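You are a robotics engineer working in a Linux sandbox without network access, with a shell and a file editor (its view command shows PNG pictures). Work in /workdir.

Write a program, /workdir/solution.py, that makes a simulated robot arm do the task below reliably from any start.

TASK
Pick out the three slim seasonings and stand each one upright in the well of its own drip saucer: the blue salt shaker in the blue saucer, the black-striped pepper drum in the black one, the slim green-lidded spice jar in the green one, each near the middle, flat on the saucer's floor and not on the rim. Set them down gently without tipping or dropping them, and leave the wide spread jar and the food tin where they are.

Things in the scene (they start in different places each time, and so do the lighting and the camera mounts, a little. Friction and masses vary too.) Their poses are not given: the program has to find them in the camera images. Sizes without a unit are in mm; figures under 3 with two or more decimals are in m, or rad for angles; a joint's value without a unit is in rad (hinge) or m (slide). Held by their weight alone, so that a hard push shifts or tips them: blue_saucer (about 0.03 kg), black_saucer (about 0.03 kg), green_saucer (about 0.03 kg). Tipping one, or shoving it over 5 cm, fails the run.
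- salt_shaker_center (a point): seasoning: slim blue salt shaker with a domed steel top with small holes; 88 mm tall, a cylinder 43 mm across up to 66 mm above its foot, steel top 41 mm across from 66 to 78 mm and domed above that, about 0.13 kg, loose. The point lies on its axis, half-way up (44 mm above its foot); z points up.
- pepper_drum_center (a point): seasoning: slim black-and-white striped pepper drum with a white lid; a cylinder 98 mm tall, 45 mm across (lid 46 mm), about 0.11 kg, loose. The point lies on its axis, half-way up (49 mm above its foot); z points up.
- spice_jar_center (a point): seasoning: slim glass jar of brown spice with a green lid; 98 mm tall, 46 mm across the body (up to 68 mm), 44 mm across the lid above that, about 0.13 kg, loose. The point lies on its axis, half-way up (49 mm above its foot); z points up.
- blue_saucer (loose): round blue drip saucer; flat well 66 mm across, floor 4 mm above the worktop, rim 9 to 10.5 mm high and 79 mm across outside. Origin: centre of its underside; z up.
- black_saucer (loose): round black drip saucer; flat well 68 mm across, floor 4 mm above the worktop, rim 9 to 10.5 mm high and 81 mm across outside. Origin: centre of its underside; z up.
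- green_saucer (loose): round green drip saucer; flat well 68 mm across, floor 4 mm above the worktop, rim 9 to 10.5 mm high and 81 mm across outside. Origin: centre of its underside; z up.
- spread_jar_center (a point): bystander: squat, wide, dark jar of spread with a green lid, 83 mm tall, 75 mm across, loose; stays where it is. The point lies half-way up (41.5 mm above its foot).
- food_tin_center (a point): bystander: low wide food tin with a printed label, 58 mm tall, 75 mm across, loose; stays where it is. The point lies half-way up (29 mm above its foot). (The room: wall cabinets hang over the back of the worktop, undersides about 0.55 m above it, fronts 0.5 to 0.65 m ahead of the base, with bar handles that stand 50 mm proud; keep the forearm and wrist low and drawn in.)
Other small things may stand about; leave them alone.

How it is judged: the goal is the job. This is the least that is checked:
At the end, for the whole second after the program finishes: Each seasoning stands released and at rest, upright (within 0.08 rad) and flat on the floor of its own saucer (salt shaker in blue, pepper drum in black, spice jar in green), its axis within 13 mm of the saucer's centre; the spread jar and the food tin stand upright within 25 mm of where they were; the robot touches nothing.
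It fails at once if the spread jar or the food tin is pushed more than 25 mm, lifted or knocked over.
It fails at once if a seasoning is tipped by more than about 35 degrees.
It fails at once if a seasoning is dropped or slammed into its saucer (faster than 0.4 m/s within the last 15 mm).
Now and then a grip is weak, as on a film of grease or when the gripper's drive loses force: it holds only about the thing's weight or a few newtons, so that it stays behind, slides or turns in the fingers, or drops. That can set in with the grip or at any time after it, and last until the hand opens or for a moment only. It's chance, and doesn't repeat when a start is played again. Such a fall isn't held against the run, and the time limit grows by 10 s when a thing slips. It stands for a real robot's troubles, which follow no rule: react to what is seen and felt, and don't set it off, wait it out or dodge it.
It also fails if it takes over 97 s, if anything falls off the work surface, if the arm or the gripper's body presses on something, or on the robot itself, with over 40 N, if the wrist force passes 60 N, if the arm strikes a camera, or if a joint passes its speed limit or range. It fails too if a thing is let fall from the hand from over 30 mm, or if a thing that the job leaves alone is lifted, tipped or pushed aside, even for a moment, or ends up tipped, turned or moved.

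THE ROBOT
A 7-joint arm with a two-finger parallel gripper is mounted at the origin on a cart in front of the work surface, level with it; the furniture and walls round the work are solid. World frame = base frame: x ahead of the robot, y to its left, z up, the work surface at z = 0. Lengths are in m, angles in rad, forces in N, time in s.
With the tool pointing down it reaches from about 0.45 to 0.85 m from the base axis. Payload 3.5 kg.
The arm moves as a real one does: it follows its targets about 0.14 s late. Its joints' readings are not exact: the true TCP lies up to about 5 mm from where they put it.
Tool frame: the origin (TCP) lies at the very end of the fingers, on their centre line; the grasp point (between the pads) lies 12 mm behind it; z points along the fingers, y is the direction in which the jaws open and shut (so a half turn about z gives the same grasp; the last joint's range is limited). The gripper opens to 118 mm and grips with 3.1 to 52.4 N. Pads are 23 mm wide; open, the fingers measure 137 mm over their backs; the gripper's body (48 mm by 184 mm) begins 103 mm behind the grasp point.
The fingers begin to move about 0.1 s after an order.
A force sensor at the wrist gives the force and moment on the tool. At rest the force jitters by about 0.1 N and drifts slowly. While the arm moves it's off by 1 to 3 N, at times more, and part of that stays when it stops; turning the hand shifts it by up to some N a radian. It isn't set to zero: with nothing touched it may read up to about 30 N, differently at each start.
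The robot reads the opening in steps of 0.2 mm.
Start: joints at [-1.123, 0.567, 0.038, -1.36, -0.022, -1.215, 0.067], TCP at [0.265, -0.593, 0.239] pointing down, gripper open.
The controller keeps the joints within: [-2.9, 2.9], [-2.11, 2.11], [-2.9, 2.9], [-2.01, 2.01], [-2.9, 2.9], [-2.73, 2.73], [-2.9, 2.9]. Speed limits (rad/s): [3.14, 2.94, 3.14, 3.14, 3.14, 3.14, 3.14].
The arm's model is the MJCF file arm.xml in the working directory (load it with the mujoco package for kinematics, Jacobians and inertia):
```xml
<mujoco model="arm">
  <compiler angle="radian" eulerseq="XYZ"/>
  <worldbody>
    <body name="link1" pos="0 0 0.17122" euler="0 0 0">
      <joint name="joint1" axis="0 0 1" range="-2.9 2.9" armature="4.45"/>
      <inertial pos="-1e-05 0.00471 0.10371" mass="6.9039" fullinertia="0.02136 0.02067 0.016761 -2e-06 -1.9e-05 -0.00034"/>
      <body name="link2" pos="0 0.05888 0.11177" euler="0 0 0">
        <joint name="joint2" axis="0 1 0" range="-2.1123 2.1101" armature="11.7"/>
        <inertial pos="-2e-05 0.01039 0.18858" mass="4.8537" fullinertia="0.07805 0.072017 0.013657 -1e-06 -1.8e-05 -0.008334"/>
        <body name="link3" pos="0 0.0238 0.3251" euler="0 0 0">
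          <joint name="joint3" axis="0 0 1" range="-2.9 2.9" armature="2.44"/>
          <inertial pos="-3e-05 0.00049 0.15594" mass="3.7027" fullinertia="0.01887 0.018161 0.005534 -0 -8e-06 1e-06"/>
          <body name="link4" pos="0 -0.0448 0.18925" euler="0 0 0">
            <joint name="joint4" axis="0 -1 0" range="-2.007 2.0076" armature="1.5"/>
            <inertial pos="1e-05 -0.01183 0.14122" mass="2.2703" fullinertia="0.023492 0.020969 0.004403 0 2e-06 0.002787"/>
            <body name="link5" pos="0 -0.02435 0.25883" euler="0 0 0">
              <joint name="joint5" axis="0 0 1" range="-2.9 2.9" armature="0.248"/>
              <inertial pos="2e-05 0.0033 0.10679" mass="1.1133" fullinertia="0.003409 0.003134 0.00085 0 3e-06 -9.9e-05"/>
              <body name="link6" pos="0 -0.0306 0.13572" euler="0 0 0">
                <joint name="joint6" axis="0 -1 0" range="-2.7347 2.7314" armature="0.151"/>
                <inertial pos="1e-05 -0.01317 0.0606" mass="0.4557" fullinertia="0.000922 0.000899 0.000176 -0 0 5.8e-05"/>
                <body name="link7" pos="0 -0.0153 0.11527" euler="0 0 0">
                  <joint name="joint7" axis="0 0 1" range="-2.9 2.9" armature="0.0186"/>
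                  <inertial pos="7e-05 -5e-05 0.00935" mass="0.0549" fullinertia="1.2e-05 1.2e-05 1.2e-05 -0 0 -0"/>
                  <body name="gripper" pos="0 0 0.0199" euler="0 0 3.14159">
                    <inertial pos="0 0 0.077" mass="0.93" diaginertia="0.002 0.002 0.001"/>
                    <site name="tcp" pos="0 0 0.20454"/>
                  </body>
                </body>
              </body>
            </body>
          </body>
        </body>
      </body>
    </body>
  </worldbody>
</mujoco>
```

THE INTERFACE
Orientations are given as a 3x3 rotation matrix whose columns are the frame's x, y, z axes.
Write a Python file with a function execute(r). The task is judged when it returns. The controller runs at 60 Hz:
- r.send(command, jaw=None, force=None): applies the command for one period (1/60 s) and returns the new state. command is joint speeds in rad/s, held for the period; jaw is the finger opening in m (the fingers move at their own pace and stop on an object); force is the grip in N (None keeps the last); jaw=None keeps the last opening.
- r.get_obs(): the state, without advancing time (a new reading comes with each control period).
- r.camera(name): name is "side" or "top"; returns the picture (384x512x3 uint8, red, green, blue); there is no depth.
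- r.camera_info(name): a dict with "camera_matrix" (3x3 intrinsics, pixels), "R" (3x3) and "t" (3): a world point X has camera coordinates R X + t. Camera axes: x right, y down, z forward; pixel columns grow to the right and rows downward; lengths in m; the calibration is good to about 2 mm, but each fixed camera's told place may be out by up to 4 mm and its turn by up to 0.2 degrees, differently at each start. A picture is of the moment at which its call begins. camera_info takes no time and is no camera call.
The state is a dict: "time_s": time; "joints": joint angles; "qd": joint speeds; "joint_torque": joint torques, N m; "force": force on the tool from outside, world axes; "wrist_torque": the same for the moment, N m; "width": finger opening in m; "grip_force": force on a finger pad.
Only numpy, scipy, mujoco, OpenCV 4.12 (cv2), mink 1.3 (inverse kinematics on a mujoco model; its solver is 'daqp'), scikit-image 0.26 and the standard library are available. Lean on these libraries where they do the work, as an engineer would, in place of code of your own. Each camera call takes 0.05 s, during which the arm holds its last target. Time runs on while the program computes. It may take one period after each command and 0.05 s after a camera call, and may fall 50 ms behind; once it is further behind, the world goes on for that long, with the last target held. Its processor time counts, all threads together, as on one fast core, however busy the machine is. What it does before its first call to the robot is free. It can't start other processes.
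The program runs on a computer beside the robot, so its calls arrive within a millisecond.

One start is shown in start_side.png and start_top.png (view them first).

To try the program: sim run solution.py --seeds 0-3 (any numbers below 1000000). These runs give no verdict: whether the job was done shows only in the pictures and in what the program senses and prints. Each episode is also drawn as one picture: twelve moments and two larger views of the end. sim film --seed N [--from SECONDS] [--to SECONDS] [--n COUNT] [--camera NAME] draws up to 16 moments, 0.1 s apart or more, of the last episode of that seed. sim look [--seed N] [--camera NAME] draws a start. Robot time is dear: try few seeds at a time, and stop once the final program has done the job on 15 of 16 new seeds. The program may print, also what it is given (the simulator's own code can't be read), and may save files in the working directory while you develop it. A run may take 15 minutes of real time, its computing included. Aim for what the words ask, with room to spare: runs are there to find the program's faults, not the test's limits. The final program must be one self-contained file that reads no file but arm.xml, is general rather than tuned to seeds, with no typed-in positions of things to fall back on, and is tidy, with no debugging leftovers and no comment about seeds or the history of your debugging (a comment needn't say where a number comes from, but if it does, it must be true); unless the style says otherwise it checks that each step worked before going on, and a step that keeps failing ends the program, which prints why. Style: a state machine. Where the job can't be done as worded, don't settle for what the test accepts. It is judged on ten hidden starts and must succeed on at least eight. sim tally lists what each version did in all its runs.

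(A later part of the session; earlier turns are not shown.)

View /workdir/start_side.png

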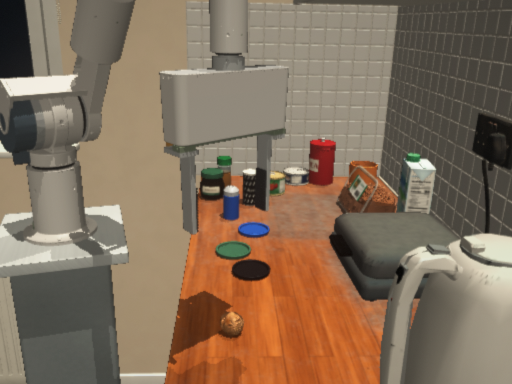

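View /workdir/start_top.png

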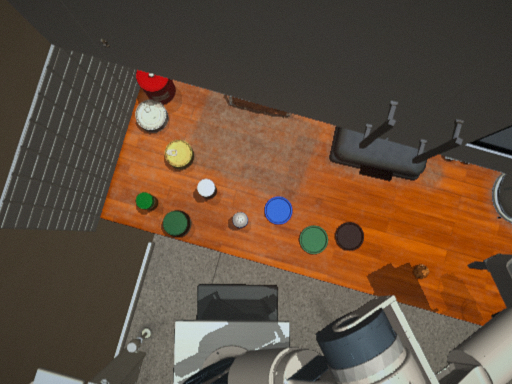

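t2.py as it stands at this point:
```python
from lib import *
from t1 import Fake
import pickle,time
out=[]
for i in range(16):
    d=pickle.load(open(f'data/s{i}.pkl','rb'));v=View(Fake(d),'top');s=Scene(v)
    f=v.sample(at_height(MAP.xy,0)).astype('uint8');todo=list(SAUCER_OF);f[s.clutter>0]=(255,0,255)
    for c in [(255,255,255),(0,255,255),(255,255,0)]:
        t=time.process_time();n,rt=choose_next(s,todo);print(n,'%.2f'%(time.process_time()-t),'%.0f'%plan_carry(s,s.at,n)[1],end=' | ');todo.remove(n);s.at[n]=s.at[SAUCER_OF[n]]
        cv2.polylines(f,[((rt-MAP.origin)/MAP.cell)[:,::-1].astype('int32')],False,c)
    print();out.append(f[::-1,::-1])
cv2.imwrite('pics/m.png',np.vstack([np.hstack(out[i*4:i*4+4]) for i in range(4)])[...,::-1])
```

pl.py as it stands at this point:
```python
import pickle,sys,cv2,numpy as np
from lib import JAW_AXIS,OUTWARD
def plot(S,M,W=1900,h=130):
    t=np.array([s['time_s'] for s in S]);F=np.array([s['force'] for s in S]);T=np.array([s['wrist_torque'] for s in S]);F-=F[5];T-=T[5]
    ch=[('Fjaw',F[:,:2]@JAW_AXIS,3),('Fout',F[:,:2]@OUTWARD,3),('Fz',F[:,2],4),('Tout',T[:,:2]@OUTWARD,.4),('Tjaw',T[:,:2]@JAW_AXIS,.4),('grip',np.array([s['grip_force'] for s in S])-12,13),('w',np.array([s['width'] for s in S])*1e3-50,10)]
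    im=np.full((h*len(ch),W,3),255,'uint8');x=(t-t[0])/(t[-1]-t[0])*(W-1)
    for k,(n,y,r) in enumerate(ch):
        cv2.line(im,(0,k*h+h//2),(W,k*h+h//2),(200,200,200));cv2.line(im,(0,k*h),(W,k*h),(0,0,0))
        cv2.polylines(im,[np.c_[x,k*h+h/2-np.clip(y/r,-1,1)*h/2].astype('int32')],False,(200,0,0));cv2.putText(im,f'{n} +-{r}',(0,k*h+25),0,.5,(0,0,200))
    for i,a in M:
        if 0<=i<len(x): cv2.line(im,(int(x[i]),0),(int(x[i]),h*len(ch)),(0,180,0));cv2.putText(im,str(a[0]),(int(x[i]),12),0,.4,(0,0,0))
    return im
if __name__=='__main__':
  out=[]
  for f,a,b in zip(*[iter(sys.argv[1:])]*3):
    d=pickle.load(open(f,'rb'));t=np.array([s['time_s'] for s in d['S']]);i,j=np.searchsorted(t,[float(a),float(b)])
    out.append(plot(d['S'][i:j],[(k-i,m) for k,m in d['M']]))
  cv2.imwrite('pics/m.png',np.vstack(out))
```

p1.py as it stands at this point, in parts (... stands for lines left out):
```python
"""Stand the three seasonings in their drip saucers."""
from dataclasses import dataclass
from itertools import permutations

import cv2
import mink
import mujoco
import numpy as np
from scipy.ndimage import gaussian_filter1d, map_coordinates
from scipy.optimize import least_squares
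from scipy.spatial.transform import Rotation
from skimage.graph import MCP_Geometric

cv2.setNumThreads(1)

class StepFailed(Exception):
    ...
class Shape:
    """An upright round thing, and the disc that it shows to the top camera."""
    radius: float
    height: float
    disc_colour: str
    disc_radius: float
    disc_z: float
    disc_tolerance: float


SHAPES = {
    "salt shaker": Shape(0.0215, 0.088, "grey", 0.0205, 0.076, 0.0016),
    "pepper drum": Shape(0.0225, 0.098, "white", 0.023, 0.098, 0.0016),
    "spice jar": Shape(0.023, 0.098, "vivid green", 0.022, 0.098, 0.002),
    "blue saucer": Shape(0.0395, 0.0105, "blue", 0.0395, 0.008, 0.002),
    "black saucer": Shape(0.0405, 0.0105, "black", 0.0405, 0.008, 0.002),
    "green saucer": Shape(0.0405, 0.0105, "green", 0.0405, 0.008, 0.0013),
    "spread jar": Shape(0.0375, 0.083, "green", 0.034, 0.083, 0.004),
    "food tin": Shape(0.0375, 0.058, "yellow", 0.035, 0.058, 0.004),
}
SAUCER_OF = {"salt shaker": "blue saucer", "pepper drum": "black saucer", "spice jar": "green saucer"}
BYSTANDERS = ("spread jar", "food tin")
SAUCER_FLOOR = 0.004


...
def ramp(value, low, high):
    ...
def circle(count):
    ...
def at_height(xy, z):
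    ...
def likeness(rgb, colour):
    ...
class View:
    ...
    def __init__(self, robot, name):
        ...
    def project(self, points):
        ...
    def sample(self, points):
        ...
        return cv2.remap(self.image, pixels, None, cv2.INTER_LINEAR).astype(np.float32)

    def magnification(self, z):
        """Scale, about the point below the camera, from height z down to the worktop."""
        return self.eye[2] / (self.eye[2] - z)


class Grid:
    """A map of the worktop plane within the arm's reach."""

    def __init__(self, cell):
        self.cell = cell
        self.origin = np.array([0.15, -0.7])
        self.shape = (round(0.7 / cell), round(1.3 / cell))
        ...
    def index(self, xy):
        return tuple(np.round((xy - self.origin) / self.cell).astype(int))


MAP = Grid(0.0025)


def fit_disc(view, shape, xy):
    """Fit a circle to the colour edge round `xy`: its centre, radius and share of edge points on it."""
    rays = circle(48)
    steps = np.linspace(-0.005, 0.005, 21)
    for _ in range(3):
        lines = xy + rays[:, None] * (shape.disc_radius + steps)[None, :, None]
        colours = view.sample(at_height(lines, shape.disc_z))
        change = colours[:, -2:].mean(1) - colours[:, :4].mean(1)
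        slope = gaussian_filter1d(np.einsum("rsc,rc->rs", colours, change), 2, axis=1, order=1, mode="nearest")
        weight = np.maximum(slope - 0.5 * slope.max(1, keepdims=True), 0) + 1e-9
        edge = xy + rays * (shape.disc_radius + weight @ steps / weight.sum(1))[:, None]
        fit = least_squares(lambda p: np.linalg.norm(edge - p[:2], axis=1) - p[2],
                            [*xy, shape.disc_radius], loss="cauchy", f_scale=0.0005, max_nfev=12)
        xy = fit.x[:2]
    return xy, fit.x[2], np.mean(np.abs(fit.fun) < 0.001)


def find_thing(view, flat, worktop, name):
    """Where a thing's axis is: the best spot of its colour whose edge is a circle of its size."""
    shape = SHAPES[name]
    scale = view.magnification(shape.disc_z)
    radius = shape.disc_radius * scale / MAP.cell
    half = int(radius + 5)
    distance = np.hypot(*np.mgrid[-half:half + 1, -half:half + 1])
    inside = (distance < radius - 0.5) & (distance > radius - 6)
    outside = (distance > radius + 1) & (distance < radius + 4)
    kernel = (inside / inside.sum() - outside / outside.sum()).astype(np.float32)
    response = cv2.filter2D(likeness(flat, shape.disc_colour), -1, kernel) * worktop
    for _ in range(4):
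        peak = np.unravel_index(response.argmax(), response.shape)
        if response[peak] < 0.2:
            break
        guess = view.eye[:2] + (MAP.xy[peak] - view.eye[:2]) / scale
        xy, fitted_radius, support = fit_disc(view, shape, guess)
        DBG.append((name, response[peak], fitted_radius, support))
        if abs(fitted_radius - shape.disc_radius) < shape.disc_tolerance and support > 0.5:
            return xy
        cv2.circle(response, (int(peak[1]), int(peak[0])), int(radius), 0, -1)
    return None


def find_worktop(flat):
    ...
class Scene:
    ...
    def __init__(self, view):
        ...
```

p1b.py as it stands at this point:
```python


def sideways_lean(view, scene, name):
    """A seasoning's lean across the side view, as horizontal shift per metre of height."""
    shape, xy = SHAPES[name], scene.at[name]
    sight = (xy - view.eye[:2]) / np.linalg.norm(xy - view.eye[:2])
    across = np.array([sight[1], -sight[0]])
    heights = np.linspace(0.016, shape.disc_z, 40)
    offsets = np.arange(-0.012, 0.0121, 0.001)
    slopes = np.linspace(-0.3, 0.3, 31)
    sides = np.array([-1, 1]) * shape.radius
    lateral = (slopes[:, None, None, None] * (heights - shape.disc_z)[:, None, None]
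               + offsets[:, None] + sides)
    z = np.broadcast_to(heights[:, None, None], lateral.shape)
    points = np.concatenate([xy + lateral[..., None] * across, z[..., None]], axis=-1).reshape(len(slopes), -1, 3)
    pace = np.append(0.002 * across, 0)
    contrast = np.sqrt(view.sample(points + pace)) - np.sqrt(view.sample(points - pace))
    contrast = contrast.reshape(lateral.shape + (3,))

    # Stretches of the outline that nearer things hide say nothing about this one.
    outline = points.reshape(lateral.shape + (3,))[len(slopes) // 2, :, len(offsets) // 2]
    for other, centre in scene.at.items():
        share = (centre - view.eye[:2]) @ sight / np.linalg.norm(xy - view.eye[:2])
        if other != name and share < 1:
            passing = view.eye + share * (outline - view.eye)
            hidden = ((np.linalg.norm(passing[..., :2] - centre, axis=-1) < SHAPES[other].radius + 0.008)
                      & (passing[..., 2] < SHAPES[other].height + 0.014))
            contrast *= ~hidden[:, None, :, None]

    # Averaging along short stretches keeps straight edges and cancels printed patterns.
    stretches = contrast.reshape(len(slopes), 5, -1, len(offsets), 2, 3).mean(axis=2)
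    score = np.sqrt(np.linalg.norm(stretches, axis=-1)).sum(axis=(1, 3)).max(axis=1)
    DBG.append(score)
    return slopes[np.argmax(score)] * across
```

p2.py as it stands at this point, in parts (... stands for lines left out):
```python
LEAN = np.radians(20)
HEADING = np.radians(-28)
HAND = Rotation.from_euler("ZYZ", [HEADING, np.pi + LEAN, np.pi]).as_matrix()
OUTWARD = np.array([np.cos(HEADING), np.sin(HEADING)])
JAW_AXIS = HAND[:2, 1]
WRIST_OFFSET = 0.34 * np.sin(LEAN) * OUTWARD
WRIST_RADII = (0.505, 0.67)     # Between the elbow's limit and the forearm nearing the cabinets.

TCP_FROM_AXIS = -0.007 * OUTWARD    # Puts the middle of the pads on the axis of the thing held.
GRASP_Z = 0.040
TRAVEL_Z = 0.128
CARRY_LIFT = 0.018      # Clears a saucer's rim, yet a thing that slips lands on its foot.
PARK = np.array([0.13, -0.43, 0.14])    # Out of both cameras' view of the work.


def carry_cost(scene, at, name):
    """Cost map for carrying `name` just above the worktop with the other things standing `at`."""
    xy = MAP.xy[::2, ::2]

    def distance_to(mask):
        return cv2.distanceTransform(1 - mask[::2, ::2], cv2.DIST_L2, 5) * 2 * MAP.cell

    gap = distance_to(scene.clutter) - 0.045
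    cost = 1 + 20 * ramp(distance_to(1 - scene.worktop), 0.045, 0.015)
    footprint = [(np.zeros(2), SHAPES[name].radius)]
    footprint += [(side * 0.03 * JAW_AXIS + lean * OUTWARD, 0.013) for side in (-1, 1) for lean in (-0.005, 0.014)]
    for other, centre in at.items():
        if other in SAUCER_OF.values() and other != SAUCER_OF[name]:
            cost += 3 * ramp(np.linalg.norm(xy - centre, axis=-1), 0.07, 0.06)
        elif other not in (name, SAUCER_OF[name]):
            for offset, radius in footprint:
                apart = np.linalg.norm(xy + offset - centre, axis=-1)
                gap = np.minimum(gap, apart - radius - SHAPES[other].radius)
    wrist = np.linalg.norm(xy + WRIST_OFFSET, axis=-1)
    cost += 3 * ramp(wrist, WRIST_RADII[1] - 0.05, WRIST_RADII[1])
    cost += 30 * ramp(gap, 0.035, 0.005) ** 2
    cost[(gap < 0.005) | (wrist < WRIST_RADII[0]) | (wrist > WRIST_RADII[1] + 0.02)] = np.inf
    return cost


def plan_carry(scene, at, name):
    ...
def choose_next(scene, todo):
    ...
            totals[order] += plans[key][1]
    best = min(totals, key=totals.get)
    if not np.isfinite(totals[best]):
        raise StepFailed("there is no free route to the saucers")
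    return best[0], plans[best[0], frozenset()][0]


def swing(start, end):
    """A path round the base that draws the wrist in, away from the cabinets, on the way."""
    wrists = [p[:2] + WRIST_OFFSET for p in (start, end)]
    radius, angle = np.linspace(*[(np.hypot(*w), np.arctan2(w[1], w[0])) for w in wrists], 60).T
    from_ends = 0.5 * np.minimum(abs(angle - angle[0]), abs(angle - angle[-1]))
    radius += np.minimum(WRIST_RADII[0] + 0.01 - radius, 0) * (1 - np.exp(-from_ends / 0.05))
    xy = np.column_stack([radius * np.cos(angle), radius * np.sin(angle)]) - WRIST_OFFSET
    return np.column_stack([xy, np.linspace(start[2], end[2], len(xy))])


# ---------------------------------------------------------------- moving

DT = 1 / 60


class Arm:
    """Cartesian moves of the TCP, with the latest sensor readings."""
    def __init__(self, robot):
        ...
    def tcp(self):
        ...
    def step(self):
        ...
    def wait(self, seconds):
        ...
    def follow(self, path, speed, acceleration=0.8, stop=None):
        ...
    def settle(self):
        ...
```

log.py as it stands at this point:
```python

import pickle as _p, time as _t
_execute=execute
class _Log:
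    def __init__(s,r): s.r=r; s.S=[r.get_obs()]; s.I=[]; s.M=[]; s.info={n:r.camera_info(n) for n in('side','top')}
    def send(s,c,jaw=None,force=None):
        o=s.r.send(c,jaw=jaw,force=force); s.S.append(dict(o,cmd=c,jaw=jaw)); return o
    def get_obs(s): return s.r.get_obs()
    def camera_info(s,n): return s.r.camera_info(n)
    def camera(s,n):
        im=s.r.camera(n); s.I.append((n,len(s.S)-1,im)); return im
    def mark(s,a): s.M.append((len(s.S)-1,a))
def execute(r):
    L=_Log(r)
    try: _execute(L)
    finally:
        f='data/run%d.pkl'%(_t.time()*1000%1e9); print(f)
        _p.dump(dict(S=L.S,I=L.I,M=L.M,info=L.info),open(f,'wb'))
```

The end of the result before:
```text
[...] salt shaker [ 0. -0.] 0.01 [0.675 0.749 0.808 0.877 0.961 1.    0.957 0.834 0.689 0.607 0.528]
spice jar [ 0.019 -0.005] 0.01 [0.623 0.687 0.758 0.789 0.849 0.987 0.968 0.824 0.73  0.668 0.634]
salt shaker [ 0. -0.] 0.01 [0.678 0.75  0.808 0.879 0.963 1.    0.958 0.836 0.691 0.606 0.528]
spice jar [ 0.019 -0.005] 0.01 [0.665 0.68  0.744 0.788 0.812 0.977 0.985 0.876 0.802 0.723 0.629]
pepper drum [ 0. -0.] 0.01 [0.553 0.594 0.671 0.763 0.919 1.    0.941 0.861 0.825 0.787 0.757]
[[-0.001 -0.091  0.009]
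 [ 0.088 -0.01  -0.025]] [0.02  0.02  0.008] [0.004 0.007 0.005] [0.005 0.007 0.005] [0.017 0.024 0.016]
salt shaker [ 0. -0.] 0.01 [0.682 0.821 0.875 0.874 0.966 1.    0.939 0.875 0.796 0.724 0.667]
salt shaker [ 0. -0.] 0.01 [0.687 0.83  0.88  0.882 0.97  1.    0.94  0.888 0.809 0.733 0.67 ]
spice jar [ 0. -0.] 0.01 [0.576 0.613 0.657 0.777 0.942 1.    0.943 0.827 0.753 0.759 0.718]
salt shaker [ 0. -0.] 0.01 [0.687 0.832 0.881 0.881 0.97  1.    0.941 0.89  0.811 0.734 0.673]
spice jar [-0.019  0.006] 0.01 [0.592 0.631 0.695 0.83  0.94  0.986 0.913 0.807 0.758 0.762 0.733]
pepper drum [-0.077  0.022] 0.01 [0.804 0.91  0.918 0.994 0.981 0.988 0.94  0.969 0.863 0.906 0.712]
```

```bash
cd /workdir; python - <<'E'
p1=open('p1.py').read().replace('DBG=[]\n','').replace('        DBG.append((name, response[peak], fitted_radius, support))\n','')
p1=p1.replace('from dataclasses import dataclass\nfrom itertools import permutations','from collections import Counter, deque\nfrom dataclasses import dataclass\nfrom enum import Enum, auto\nfrom itertools import groupby, permutations')
p1=p1.replace('"""Stand the three seasonings in their drip saucers."""','''"""Stand the three seasonings in their drip saucers.

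The top camera finds the things. Each seasoning is gripped from above and carried just over the
worktop, round whatever stands in the way, so that it lands on its foot if it slips. The first
touch of a finger shows how far the camera and the arm disagree, the wrist moment shows whether
the load is still there, and a fresh look confirms every placement.
"""''')
p1=p1.replace('    disc_tolerance: float\n','    disc_tolerance: float | None = None     # None: colour and rough size are enough.\n')
p1=p1.replace('0.034, 0.083, 0.004)','0.033, 0.083)').replace('0.035, 0.058, 0.004)','0.036, 0.058)')
p1=p1.replace('''        xy, fitted_radius, support = fit_disc''','''        if shape.disc_tolerance is None:
            return guess
        xy, fitted_radius, support = fit_disc''')
a=p1.index('class Grid');b=p1.index('def fit_disc')
p1b=open('p1b.py').read().replace('''    DBG.append(score)
    return slopes[np.argmax(score)] * across
''','''    best = np.argmax(score)
    if abs(slopes[best]) < 0.09 or score[best] < 1.04 * score[abs(slopes) < 0.03].max():
        return np.zeros(2)
    return slopes[best] * across
''').replace('as horizontal shift per metre of height."""','as shift per metre of height; zero if none shows."""')
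p2=open('p2.py').read()
p2=p2[:p2.index('# ---------------------------------------------------------------- moving')]
p2=p2.replace('-0.007 * OUTWARD','-0.006 * OUTWARD').replace('GRASP_Z = 0.040','GRASP_Z = 0.035')
p2=p2.replace('''CARRY_LIFT = 0.018      # Clears a saucer's rim, yet a thing that slips lands on its foot.
''','''LOW_LIFT = 0.009
HIGH_LIFT = 0.023       # Clears a rim even if the load has slid down by LOW_LIFT unnoticed.
SAUCER_ZONE = 0.071     # A seasoning this near a saucer's centre is about to overhang it.
''')
p2=p2.replace("cost += 3 * ramp(np.linalg.norm(xy - centre, axis=-1), 0.07, 0.06)","cost += 8 * ramp(np.linalg.norm(xy - centre, axis=-1), SAUCER_ZONE + 0.008, SAUCER_ZONE)")
p2=p2.replace('''    cost[(gap < 0.005) | (wrist < WRIST_RADII[0]) | (wrist > WRIST_RADII[1] + 0.02)] = np.inf
''','''    barred = (gap < 0.005) | (wrist < WRIST_RADII[0]) | (wrist > WRIST_RADII[1] + 0.02)
    cost[barred & (np.linalg.norm(xy - at[name], axis=-1) > 0.012)] = np.inf
''')
p2=p2.replace('''def swing(''','''def over_saucer(scene, xy):
    return any(np.linalg.norm(xy - scene.at[saucer]) < SAUCER_ZONE for saucer in SAUCER_OF.values())


def split_route(scene, route):
    """Cut a route into (lift, path) legs: low over the bare worktop, high at a saucer."""
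    high = binary_dilation([over_saucer(scene, xy) for xy in route])
    high = binary_closing(np.pad(high, 4, mode="edge"), iterations=4)[4:-4]     # No short low legs.
    runs = groupby(zip(high, route), key=lambda pair: pair[0])
    return [(HIGH_LIFT if is_high else LOW_LIFT, np.array([xy for _, xy in run])) for is_high, run in runs]


def free_opening(scene, name, xy, margin):
    """The jaw opening round `name` at `xy`, with up to `margin` a side as its neighbours allow."""
    radius = SHAPES[name].radius
    neighbours = [other for other in (*SAUCER_OF, *BYSTANDERS) if other != name]
    for play in np.arange(margin, 0.005, -0.001):
        fingers = [xy + side * (radius + play + 0.005) * JAW_AXIS for side in (-1, 1)]
        if all(np.linalg.norm(finger - scene.at[other]) > SHAPES[other].radius + 0.016
               for finger in fingers for other in neighbours):
            break
    return 2 * (radius + play)


def swing(''')
p1=p1.replace('import gaussian_filter1d, map_coordinates','import binary_closing, binary_dilation, gaussian_filter1d')
p3='''# ---------------------------------------------------------------- moving and feeling

DT = 1 / 60
GRIP_FORCE = 20.0
HAND_MASS_MOMENT = 0.1      # Mass of hand and load times its distance from the wrist sensor, kg m.
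MIN_LOAD_MOMENT = 0.025     # Under half of what a hanging seasoning adds at the wrist, N m.


def moment_axis(force):
    """The direction of the wrist moment caused by a force at the fingertips."""
    axis = np.cross(HAND[:, 2], force)
    return axis / np.linalg.norm(axis)


WEIGHT_AXIS = moment_axis([0, 0, -1])
PUSH_AXIS = moment_axis(HAND[:, 1])


class Arm:
    """Cartesian moves of the TCP, and the recent sensor readings."""

    def __init__(self, robot):
        self.robot = robot
        model = mujoco.MjModel.from_xml_path("arm.xml")
        self.task = mink.FrameTask("tcp", "site", position_cost=1.0, orientation_cost=0.5)
        elbow_up = mink.PostureTask(model, cost=[0, 0, 0.01, 0, 0, 0, 0])
        elbow_up.set_target(np.zeros(7))
        self.tasks = [self.task, elbow_up]
        self.limits = [mink.ConfigurationLimit(model),
                       mink.VelocityLimit(model, {f"joint{i}": 1.8 for i in range(1, 8)})]
        self.commanded = mink.Configuration(model, np.array(robot.get_obs()["joints"]))
        self.measured = mink.Configuration(model)
        pose = self.commanded.get_transform_frame_to_world("tcp", "site")
        self.target, self.rotation = pose.translation(), pose.rotation().as_matrix()
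        self.jaw = None
        self.history = deque(maxlen=30)

    @property
    def now(self):
        return self.history[-1]

    def mean(self, key, periods):
        return np.mean([state[key] for state in list(self.history)[-periods:]], axis=0)

    def load_moment(self):
        """The wrist moment over the last 0.1 s, less what accelerating the hand takes."""
        earlier = self.history[-7]
        acceleration = (self.now["velocity"] - earlier["velocity"]) / (self.now["time_s"] - earlier["time_s"])
        return self.mean("wrist_torque", 6) + HAND_MASS_MOMENT * np.cross(HAND[:, 2], acceleration)

    def step(self):
        """One control period towards the present target."""
        self.task.set_target(mink.SE3.from_rotation_and_translation(mink.SO3.from_matrix(self.rotation), self.target))
        speeds = mink.solve_ik(self.commanded, self.tasks, DT, "daqp", damping=1e-4, limits=self.limits)
        self.commanded.integrate_inplace(speeds, DT)
        state = dict(self.robot.send(speeds, jaw=self.jaw, force=GRIP_FORCE))
        self.measured.update(np.array(state["joints"]))
        pose = self.measured.get_transform_frame_to_world("tcp", "site")
        state["tcp"] = pose.translation()
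        state["velocity"] = pose.rotation().apply(self.measured.get_frame_jacobian("tcp", "site")[:3] @ state["qd"])
        self.history.append(state)

    def wait(self, seconds):
        for _ in range(round(seconds / DT)):
            self.step()

    def follow(self, path, speed, acceleration=0.8, stop=None):
        """Run along a path, turning the hand to HAND. Returns what is left of it when `stop()` comes true."""
        path = np.vstack([self.target, path])
        along = np.r_[0, np.cumsum(np.linalg.norm(np.diff(path, axis=0), axis=1))]
        turn = Rotation.from_matrix(self.rotation @ HAND.T).as_rotvec()
        done, pace = 0.0, 0.0
        while done < along[-1]:
            pace = min(speed, pace + acceleration * DT, np.sqrt(2 * acceleration * (along[-1] - done)))
            done = min(done + pace * DT, along[-1])
            self.target = np.array([np.interp(done, along, column) for column in path.T])
            self.rotation = Rotation.from_rotvec(turn * (1 - done / along[-1])).as_matrix() @ HAND
            self.step()
            if stop and stop():
                return path[along >= done]
        return path[:0]

    def move_z(self, z, speed, stop=None):
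        """Move straight up or down; returns False, halted where it is, if `stop()` came true."""
        if len(self.follow([[*self.target[:2], z]], speed, stop=stop)):
            self.target[2] = self.now["tcp"][2]
            return False
        return True

    def settle(self):
        """Wait for the arm to come to rest on its target."""
        for _ in range(120):
            self.step()
            speed = np.linalg.norm(self.mean("velocity", 2))
            if speed < 0.003 and np.linalg.norm(self.now["tcp"] - self.target) < 0.0025:
                return
        raise StepFailed("the arm did not reach its target")

    def move_jaw(self, opening, speed):
        """Ramp the jaws to an opening; returns the readings on the way."""
        start = self.now["width"]
        readings = []
        for self.jaw in np.linspace(start, opening, int(abs(opening - start) / (speed * DT)) + 2):
            self.step()
            readings.append(self.now)
        return readings


def felt_offset(readings, idle_moment):
    """How far along the jaw axis a thing stood from the middle of the hand that closed on it.

    One finger meets it first and pushes it across; the wrist moment tells which finger that was.
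    """
    pushing = []
    for state in readings:
        if state["grip_force"] > 1.0:
            break
        if pushing or state["grip_force"] > 0.01:
            pushing.append(state)
    if not pushing:
        return 0.0
    side = np.sign(np.mean([(state["wrist_torque"] - idle_moment) @ PUSH_AXIS for state in pushing]))
    return side * (pushing[0]["width"] - readings[-1]["width"]) / 2


# ---------------------------------------------------------------- the job

CENTRE_TOLERANCE = 0.006
BYSTANDER_TOLERANCE = 0.012
MAX_TRIES = 6       # Picks of one seasoning.
MAX_FAILURES = 3    # Failures in a row of a step that is simply repeated.


class State(Enum):
    PARK = auto()
    SURVEY = auto()
    APPROACH = auto()
    GRASP = auto()
    LIFT = auto()
    CARRY = auto()
    SET_DOWN = auto()
    RELEASE = auto()
    RISE = auto()
    DONE = auto()
    FAILED = auto()


AFTER_FAILURE = {
    State.PARK: State.PARK,
    State.SURVEY: State.SURVEY,
    State.APPROACH: State.RISE,
    State.GRASP: State.RELEASE,
    State.LIFT: State.SET_DOWN,
    State.CARRY: State.SET_DOWN,
    State.SET_DOWN: State.RELEASE,
    State.RELEASE: State.RELEASE,
    State.RISE: State.RISE,
}


@dataclass
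class Attempt:
    """One try at moving one seasoning."""
    name: str
    axis: np.ndarray                    # Where the camera puts its axis at the height of the pads.
    legs: list                          # What is left of its route.
    from_worktop: bool                  # It started on the bare worktop, so certainly upright.
    width: float = 0.0                  # Jaw opening round it.
    idle_moment: np.ndarray = None      # Wrist moment with the hand empty.
    held_moment: np.ndarray = None      # Wrist moment with it hanging in the hand.
    delivered: bool = False             # It was set down at the end of its route,
    landed_flat: bool = False           # and met the saucer's floor at the expected height.


class Job:
    """The state machine. Each state is the method of its name and returns the next state."""

    def __init__(self, robot):
        self.robot = robot
        self.arm = Arm(robot)
        self.first_scene = self.scene = self.attempt = None
        self.placed = set()
        self.tries = Counter()
        self.lean = {name: np.zeros(2) for name in SAUCER_OF}
        self.arm_minus_camera = {}      # Along the jaw axis, as felt at each seasoning's first pick.

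    def run(self):
        state, failures = State.PARK, 0
        while state not in (State.DONE, State.FAILED):
            try:
                state, failures = getattr(self, state.name.lower())(), 0
            except StepFailed as why:
                self.say(f"{state.name} failed: {why}")
                failures += 1
                state = AFTER_FAILURE[state] if failures < MAX_FAILURES else State.FAILED
        self.say("all three seasonings stand in their saucers" if state is State.DONE else "giving up")

    def say(self, text):
        print(f"{self.robot.get_obs()['time_s']:5.1f} s  {text}")

    # ---- states

    def park(self):
        # From the start pose the way is straight in and down, clear of the cabinets.
        self.arm.follow(swing(self.arm.target, PARK) if self.attempt else [PARK], 0.5, 1.0)
        self.arm.settle()
        return State.SURVEY

    def survey(self):
        self.scene = Scene(View(self.robot, "top"))
        self.first_scene = self.first_scene or self.scene
        for name in BYSTANDERS:
            if np.linalg.norm(self.scene.at[name] - self.first_scene.at[name]) > BYSTANDER_TOLERANCE:
                raise StepFailed(f"the {name} has moved")
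        self.check_placements()
        todo = [name for name in SAUCER_OF if name not in self.placed]
        if not todo:
            return State.DONE
        name, route = choose_next(self.scene, todo)
        if self.tries[name] == MAX_TRIES:
            self.say(f"the {name} is not in its saucer after {MAX_TRIES} tries")
            return State.FAILED
        self.tries[name] += 1

        # A leaning seasoning is gripped where its body is and steered by where its foot is.
        top, lean = self.scene.at[name], self.lean[name]
        axis = top - lean * (SHAPES[name].disc_z - GRASP_Z - 0.02)
        foot = top - lean * SHAPES[name].disc_z
        route = route + np.linspace(axis - top, axis - foot, len(route))
        self.attempt = Attempt(name, axis, split_route(self.scene, route), not over_saucer(self.scene, top))
        return State.APPROACH

    def approach(self):
        arm, attempt = self.arm, self.attempt
        arm.jaw = free_opening(self.scene, attempt.name, attempt.axis, 0.017)
        arm.follow(swing(arm.target, np.append(self.tcp_for(attempt.axis), TRAVEL_Z)), 0.5, 1.0)
        arm.settle()
        idle = arm.mean("force", 4)[2]
        if not arm.move_z(GRASP_Z, 0.13, stop=lambda: arm.mean("force", 2)[2] - idle > 7):
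            raise StepFailed(f"the fingers met something above the {attempt.name}")
        arm.settle()
        return State.GRASP

    def grasp(self):
        arm, attempt = self.arm, self.attempt
        diameter = 2 * SHAPES[attempt.name].radius
        arm.wait(0.2)
        attempt.idle_moment = arm.mean("wrist_torque", 12)
        readings = arm.move_jaw(diameter - 0.008, 0.028)
        arm.jaw = 0.0
        arm.wait(0.15)
        attempt.width = arm.now["width"]
        if abs(attempt.width - diameter) > 0.004:
            raise StepFailed(f"the jaws closed to {attempt.width * 1000:.0f} mm on the {attempt.name}")
        if attempt.name not in self.arm_minus_camera:
            offset = self.jaw_correction() + felt_offset(readings, attempt.idle_moment)
            self.arm_minus_camera[attempt.name] = offset
        if self.grip_is_weak():
            raise StepFailed(f"the grip on the {attempt.name} is weak")
        return State.LIFT

    def lift(self):
        """Go to the next leg's height, ending on a downward move so that a load left standing weighs nothing."""
        z = GRASP_Z + self.attempt.legs[0][0]
        self.arm.move_z(z + 0.002, 0.05)
        self.arm.wait(0.1)
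        self.arm.move_z(z, 0.05)
        self.check_load()
        return State.CARRY

    def carry(self):
        arm, attempt = self.arm, self.attempt
        lift, leg = attempt.legs[0]
        path = at_height(self.tcp_for(leg), GRASP_Z + lift)
        while len(path):
            path = arm.follow(path, 0.13, 0.3, stop=self.load_is_doubtful)
            if len(path):
                self.check_load()
        attempt.legs.pop(0)
        if attempt.legs:
            return State.LIFT
        self.check_load()
        return State.SET_DOWN

    def set_down(self):
        arm, attempt = self.arm, self.attempt
        arm.settle()
        if self.load_is_out():
            return State.RISE
        arm.wait(0.1)
        force, moment = arm.mean("force", 8)[2], arm.mean("wrist_torque", 8)

        def touches():
            unloaded = (moment - arm.mean("wrist_torque", 2)) @ WEIGHT_AXIS
            return arm.now["force"][2] - force > 2.5 or unloaded > 0.05

        onto_saucer = attempt.from_worktop and over_saucer(self.scene, self.load_xy())
        expected = GRASP_Z + (SAUCER_FLOOR if onto_saucer else 0.0)
        if arm.move_z(expected + 0.001, 0.015, touches) and arm.move_z(expected - 0.008, 0.004, touches):
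            raise StepFailed(f"the {attempt.name} was not felt to land")
        attempt.delivered = not attempt.legs
        attempt.landed_flat = onto_saucer and abs(arm.now["tcp"][2] - expected) < 0.002
        return State.RELEASE

    def release(self):
        arm = self.arm
        opening = free_opening(self.scene, self.attempt.name, self.load_xy(), 0.012)
        arm.move_jaw(opening, 0.045)
        arm.wait(0.2)
        if arm.now["width"] < opening - 0.003:
            raise StepFailed("the jaws did not open")
        return State.RISE

    def rise(self):
        self.arm.move_z(TRAVEL_Z, 0.15)
        self.arm.wait(0.1)
        if self.arm.now["tcp"][2] < TRAVEL_Z - 0.015:
            raise StepFailed("the hand did not rise")
        return State.PARK

    # ---- checks

    def check_placements(self):
        """Judge the last attempt by the new scene, and see that the earlier ones still hold."""
        attempt, self.attempt = self.attempt, None
        if attempt:
            name = attempt.name
            self.lean[name] = np.zeros(2)
            if over_saucer(self.scene, self.scene.at[name]) and not attempt.landed_flat:
                self.lean[name] = sideways_lean(View(self.robot, "side"), self.scene, name)
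            if self.lean[name].any():
                self.say(f"the {name} leans")
            elif attempt.delivered:
                self.placed.add(name)
        for name in sorted(self.placed):
            error = np.linalg.norm(self.scene.at[name] - self.scene.at[SAUCER_OF[name]])
            if error > CENTRE_TOLERANCE:
                self.placed.remove(name)
            if error > CENTRE_TOLERANCE or (attempt and name == attempt.name):
                self.say(f"the {name} is {error * 1000:.1f} mm from the middle of its saucer")

    def check_load(self):
        """Stop and make sure that the seasoning still hangs firmly in the hand."""
        arm, attempt = self.arm, self.attempt
        arm.settle()
        arm.wait(0.1)
        attempt.held_moment = arm.mean("wrist_torque", 9)
        if self.load_is_out():
            raise StepFailed(f"the {attempt.name} is out of the fingers")
        if (attempt.held_moment - attempt.idle_moment) @ WEIGHT_AXIS < MIN_LOAD_MOMENT:
            raise StepFailed(f"the {attempt.name} has slipped down")
        if self.should_regrip():
            raise StepFailed(f"the grip on the {attempt.name} is weak")

    def load_is_doubtful(self):
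        change = self.arm.load_moment() - self.attempt.held_moment
        return np.linalg.norm(change[:2]) > 0.032 or self.load_is_out() or self.should_regrip()

    def load_is_out(self):
        return self.arm.now["width"] < self.attempt.width - 0.005

    def grip_is_weak(self):
        return self.arm.mean("grip_force", 3) < 0.7 * GRIP_FORCE

    def should_regrip(self):
        """A weak grip is renewed, but only where there is flat worktop to stand the load on."""
        return self.grip_is_weak() and not any(
            np.linalg.norm(self.load_xy() - self.scene.at[saucer]) < SHAPES[saucer].radius + 0.025
            for saucer in SAUCER_OF.values())

    # ---- from the camera's coordinates to the arm's and back

    def jaw_correction(self):
        felt = self.arm_minus_camera
        return felt.get(self.attempt.name, np.mean(list(felt.values())) if felt else 0.0)

    def tcp_for(self, xy):
        return xy + TCP_FROM_AXIS + self.jaw_correction() * JAW_AXIS

    def load_xy(self):
        return self.arm.target[:2] - self.tcp_for(np.zeros(2))


def execute(r):
    Job(r).run()
'''
open('solution.py','w').write(p1.rstrip('\n')+'\n'+p1b+p2+p3)
E
cat > log.py <<'E'

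import pickle as _p, time as _t
class _Log:
    def __init__(s,r): s.r=r; s.S=[r.get_obs()]; s.I=[]; s.M=[]; s.info={n:r.camera_info(n) for n in('side','top')}
    def send(s,c,jaw=None,force=None):
        o=s.r.send(c,jaw=jaw,force=force); s.S.append(dict(o,jaw=jaw)); return o
    def get_obs(s): return s.r.get_obs()
    def camera_info(s,n): return s.r.camera_info(n)
    def camera(s,n):
        im=s.r.camera(n); s.I.append((n,len(s.S)-1,im)); return im
def _wrap(n):
    f=getattr(Job,n)
    def g(self):
        self.robot.M.append((len(self.robot.S)-1,(n,)))
        x=f(self);a=self.attempt
        if n=='grasp': print('   felt',a.name,'%.1f'%(1e3*self.arm_minus_camera[a.name]),'legs',[(l,len(p)) for l,p in a.legs])
        if n=='set_down': print('   contact z %.1f'%(1e3*(self.arm.now['tcp'][2]-GRASP_Z)),a.landed_flat)
        if n=='check_load': print('   %.1f W %.3f'%(self.arm.now['time_s'],(a.held_moment-a.idle_moment)@WEIGHT_AXIS))
        return x
    setattr(Job,n,g)
for _n in 'park survey approach grasp lift carry set_down release rise check_load'.split(): _wrap(_n)
def execute(r):
    L=_Log(r)
    try: Job(L).run()
    finally:
        f='data/run%d.pkl'%(_t.time()*1000%1e9); print(f)
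        _p.dump(dict(S=L.S,I=L.I,M=L.M,info=L.info),open(f,'wb'))
E
cp solution.py lib.py; python t2.py | head -3;  cat solution.py log.py > dev.py; sim run dev.py --seeds 3-6 | cut -c1-200
```

```text
salt shaker 0.44 144 | spice jar 0.17 135 | pepper drum 0.05 53 | 
spice jar 0.44 88 | salt shaker 0.15 262 | pepper drum 0.04 255 | 
salt shaker 0.54 67 | pepper drum 0.17 240 | spice jar 0.04 266 | 
seed 3: ran (51.54 s, 0.86 s of it while the program computed)
  peaks (forces smoothed over 0.04 s; joint_speed as a share of its limit): {'wrist_N': 6.38, 'joint_speed': 0.31}
  printed:
       felt pepper drum -1.3 legs [(0.009, 8), (0.023, 16)]
       7.1 W 0.061
       8.5 W 0.070
       9.9 W 0.071
       contact z 4.4 True
     15.3 s  the pepper drum is 1.7 mm from the middle of its saucer
       felt salt shaker -2.2 legs [(0.009, 55), (0.023, 16)]
       21.2 W 0.100
       24.7 W 0.094
       26.0 W 0.100
       contact z 4.4 True
     31.2 s  the salt shaker is 2.3 mm from the middle of its saucer
       felt spice jar -2.6 legs [(0.009, 116), (0.023, 15)]
       37.2 W 0.094
       43.6 W 0.096
       45.0 W 0.095
       contact z 4.6 True
     50.1 s  the spice jar is 3.8 mm from the middle of its saucer
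     50.1 s  all three seasonings stand in their saucers
    data/run217506175.pkl
seed 4: ran (49.98 s, 0.97 s of it while the program computed)
  peaks (forces smoothed over 0.04 s; joint_speed as a share of its limit): {'wrist_N': 6.32, 'joint_speed': 0.31}
  printed:
       felt pepper drum 1.2 legs [(0.009, 56), (0.023, 13)]
       7.4 W 0.076
       11.3 W 0.072
       12.7 W 0.076
       contact z 4.6 True
     17.9 s  the pepper drum is 1.0 mm from the middle of its saucer
       felt salt shaker -0.0 legs [(0.009, 39), (0.023, 16)]
       23.7 W 0.101
       26.9 W 0.096
       28.2 W 0.104
       contact z 4.2 True
     33.4 s  the salt shaker is 1.7 mm from the middle of its saucer
       felt spice jar -0.6 legs [(0.009, 42), (0.023, 15)]
       39.2 W 0.095
       41.9 W 0.099
       43.3 W 0.094
       contact z 4.4 True
     48.7 s  the spice jar is 2.8 mm from the middle of its saucer
     48.7 s  all three seasonings stand in their saucers
    data/run217507750.pkl
seed 5: ran (52.01 s, 0.88 s of it while the program computed)
  peaks (forces smoothed over 0.04 s; joint_speed as a share of its limit): {'wrist_N': 6.97, 'joint_speed': 0.31}
  printed:
       felt spice jar 1.6 legs [(0.009, 11), (0.023, 16)]
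       7.3 W 0.086
       8.8 W 0.082
       10.1 W 0.094
       contact z 4.3 True
     15.6 s  the spice jar is 0.6 mm from the middle of its saucer
       felt pepper drum 0.7 legs [(0.009, 39), (0.023, 16)]
       21.4 W 0.085
       24.9 W 0.093
       25.9 W 0.077
       26.7 W 0.080
       contact z 4.2 True
     32.0 s  the pepper drum is 1.9 mm from the middle of its saucer
       felt salt shaker -0.3 legs [(0.009, 109), (0.023, 15)]
       38.1 W 0.088
       44.0 W 0.075
       45.4 W 0.077
       contact z 4.5 True
     50.7 s  the salt shaker is 2.6 mm from the middle of its saucer
     50.7 s  all three seasonings stand in their saucers
    data/run217511456.pkl
seed 6: ran (63.99 s, 1.26 s of it while the program computed)
  peaks (forces smoothed over 0.04 s; joint_speed as a share of its limit): {'wrist_N': 6.25, 'joint_speed': 0.31}
  printed:
       felt salt shaker 0.8 legs [(0.009, 65), (0.023, 16)]
       7.8 W 0.104
       11.8 W 0.100
       13.2 W 0.109
       contact z 4.2 True
     18.4 s  the salt shaker is 2.6 mm from the middle of its saucer
       felt spice jar -0.4 legs [(0.009, 88), (0.023, 14)]
       24.3 W 0.080
       29.5 W 0.076
       30.8 W 0.085
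       contact z 4.7 True
     36.0 s  the spice jar is 3.5 mm from the middle of its saucer
     41.5 s  GRASP failed: the grip on the pepper drum is weak
       felt pepper drum -0.4 legs [(0.009, 66), (0.023, 13)]
       52.1 W 0.081
       55.9 W 0.080
       57.2 W 0.088
       contact z 4.3 True
     62.6 s  the pepper drum is 2.9 mm from the middle of its saucer
     62.6 s  all three seasonings stand in their saucers
    data/run217522860.pkl
seed 3 drawn, picture: /workdir/pics/film_25_3.png
seed 4 drawn, picture: /workdir/pics/film_25_4.png
seed 5 drawn, picture: /workdir/pics/film_25_5.png
seed 6 drawn, picture: /workdir/pics/film_25_6.png
4 run
```

View /workdir/pics/film_25_3.png

```bash
cd /workdir; cat > t6.py <<'E'
import pickle,sys
from solution import *
class Fake:
    def __init__(s,d): s.d=d
    def camera(s,n): return s.d[n]
    def camera_info(s,n): return s.d[n+'_i']
np.set_printoptions(precision=1,suppress=True,linewidth=220)
for f in sys.argv[1:]:
    d=pickle.load(open(f,'rb'));tops=[im for n,i,im in d['I'] if n=='top']
    a,b=[Scene(View(Fake({'top':im,'top_i':d['info']['top']}),'top')) for im in (tops[0],tops[-1])]
    print(f,*[f"{n[:5]} from{a.at[n]*100} to{b.at[s]*100} err{1e3*(b.at[n]-b.at[s])@np.c_[OUTWARD,JAW_AXIS]} sauc{1e3*np.linalg.norm(b.at[s]-a.at[s]):.1f}|" for n,s in SAUCER_OF.items()],[round(1e3*np.linalg.norm(a.at[n]-b.at[n]),1).item() for n in BYSTANDERS])
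E
python t6.py data/run2175*.pkl; python pl.py data/run217522860.pkl 36 63 data/run217511456.pkl 18 47
```

View /workdir/pics/m.png

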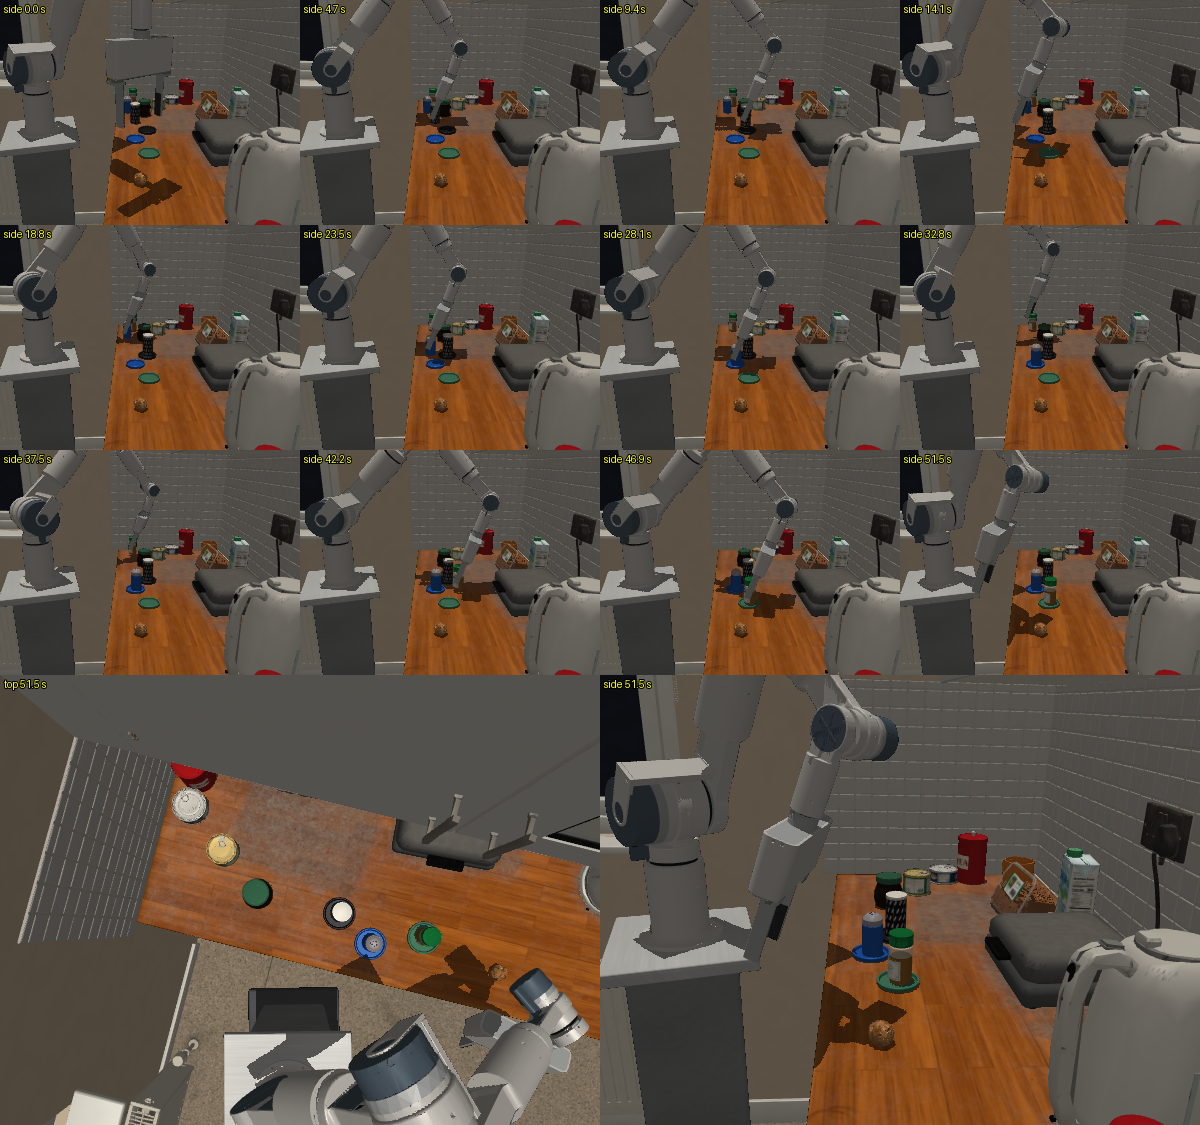

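```text
data/run217506175.pkl salt  from[42.4 13.4] to[ 37.  -21.3] err[ 2.3 -0.5] sauc0.0| peppe from[42.2 -2.4] to[ 44.6 -13.7] err[ 1.6 -0.1] sauc0.1| spice from[48.3 23.8] to[ 38.3 -34.7] err[ 3.3 -1.8] sauc0.1| [0.0, 0.0]
data/run217507750.pkl salt  from[50.3  6.8] to[ 36.5 -20.4] err[ 0.7 -1.5] sauc0.0| peppe from[43.5 -1.3] to[ 38.  -32.9] err[ 0.7 -0.8] sauc0.2| spice from[42.4 14.6] to[ 44.9 -13.6] err[-0.5 -2.7] sauc0.0| [0.0, 0.0]
data/run217511456.pkl salt  from[48.3 24.9] to[ 38.8 -34.4] err[ 1.4 -2.2] sauc0.1| peppe from[49.5  6.8] to[ 36.4 -20.5] err[ 1.  -1.6] sauc0.1| spice from[43.5 -0.9] to[ 45.7 -13.8] err[0.7 0.1] sauc0.1| [0.0, 0.0]
data/run217522860.pkl salt  from[51.5  7.1] to[ 36.3 -21. ] err[2.5 0.7] sauc0.0| peppe from[47.5 24.8] to[ 44.4 -13.2] err[ 2.5 -1.5] sauc0.0| spice from[42.4 13.6] to[ 38.8 -34.1] err[ 3.3 -1.3] sauc0.1| [0.0, 0.0]
```

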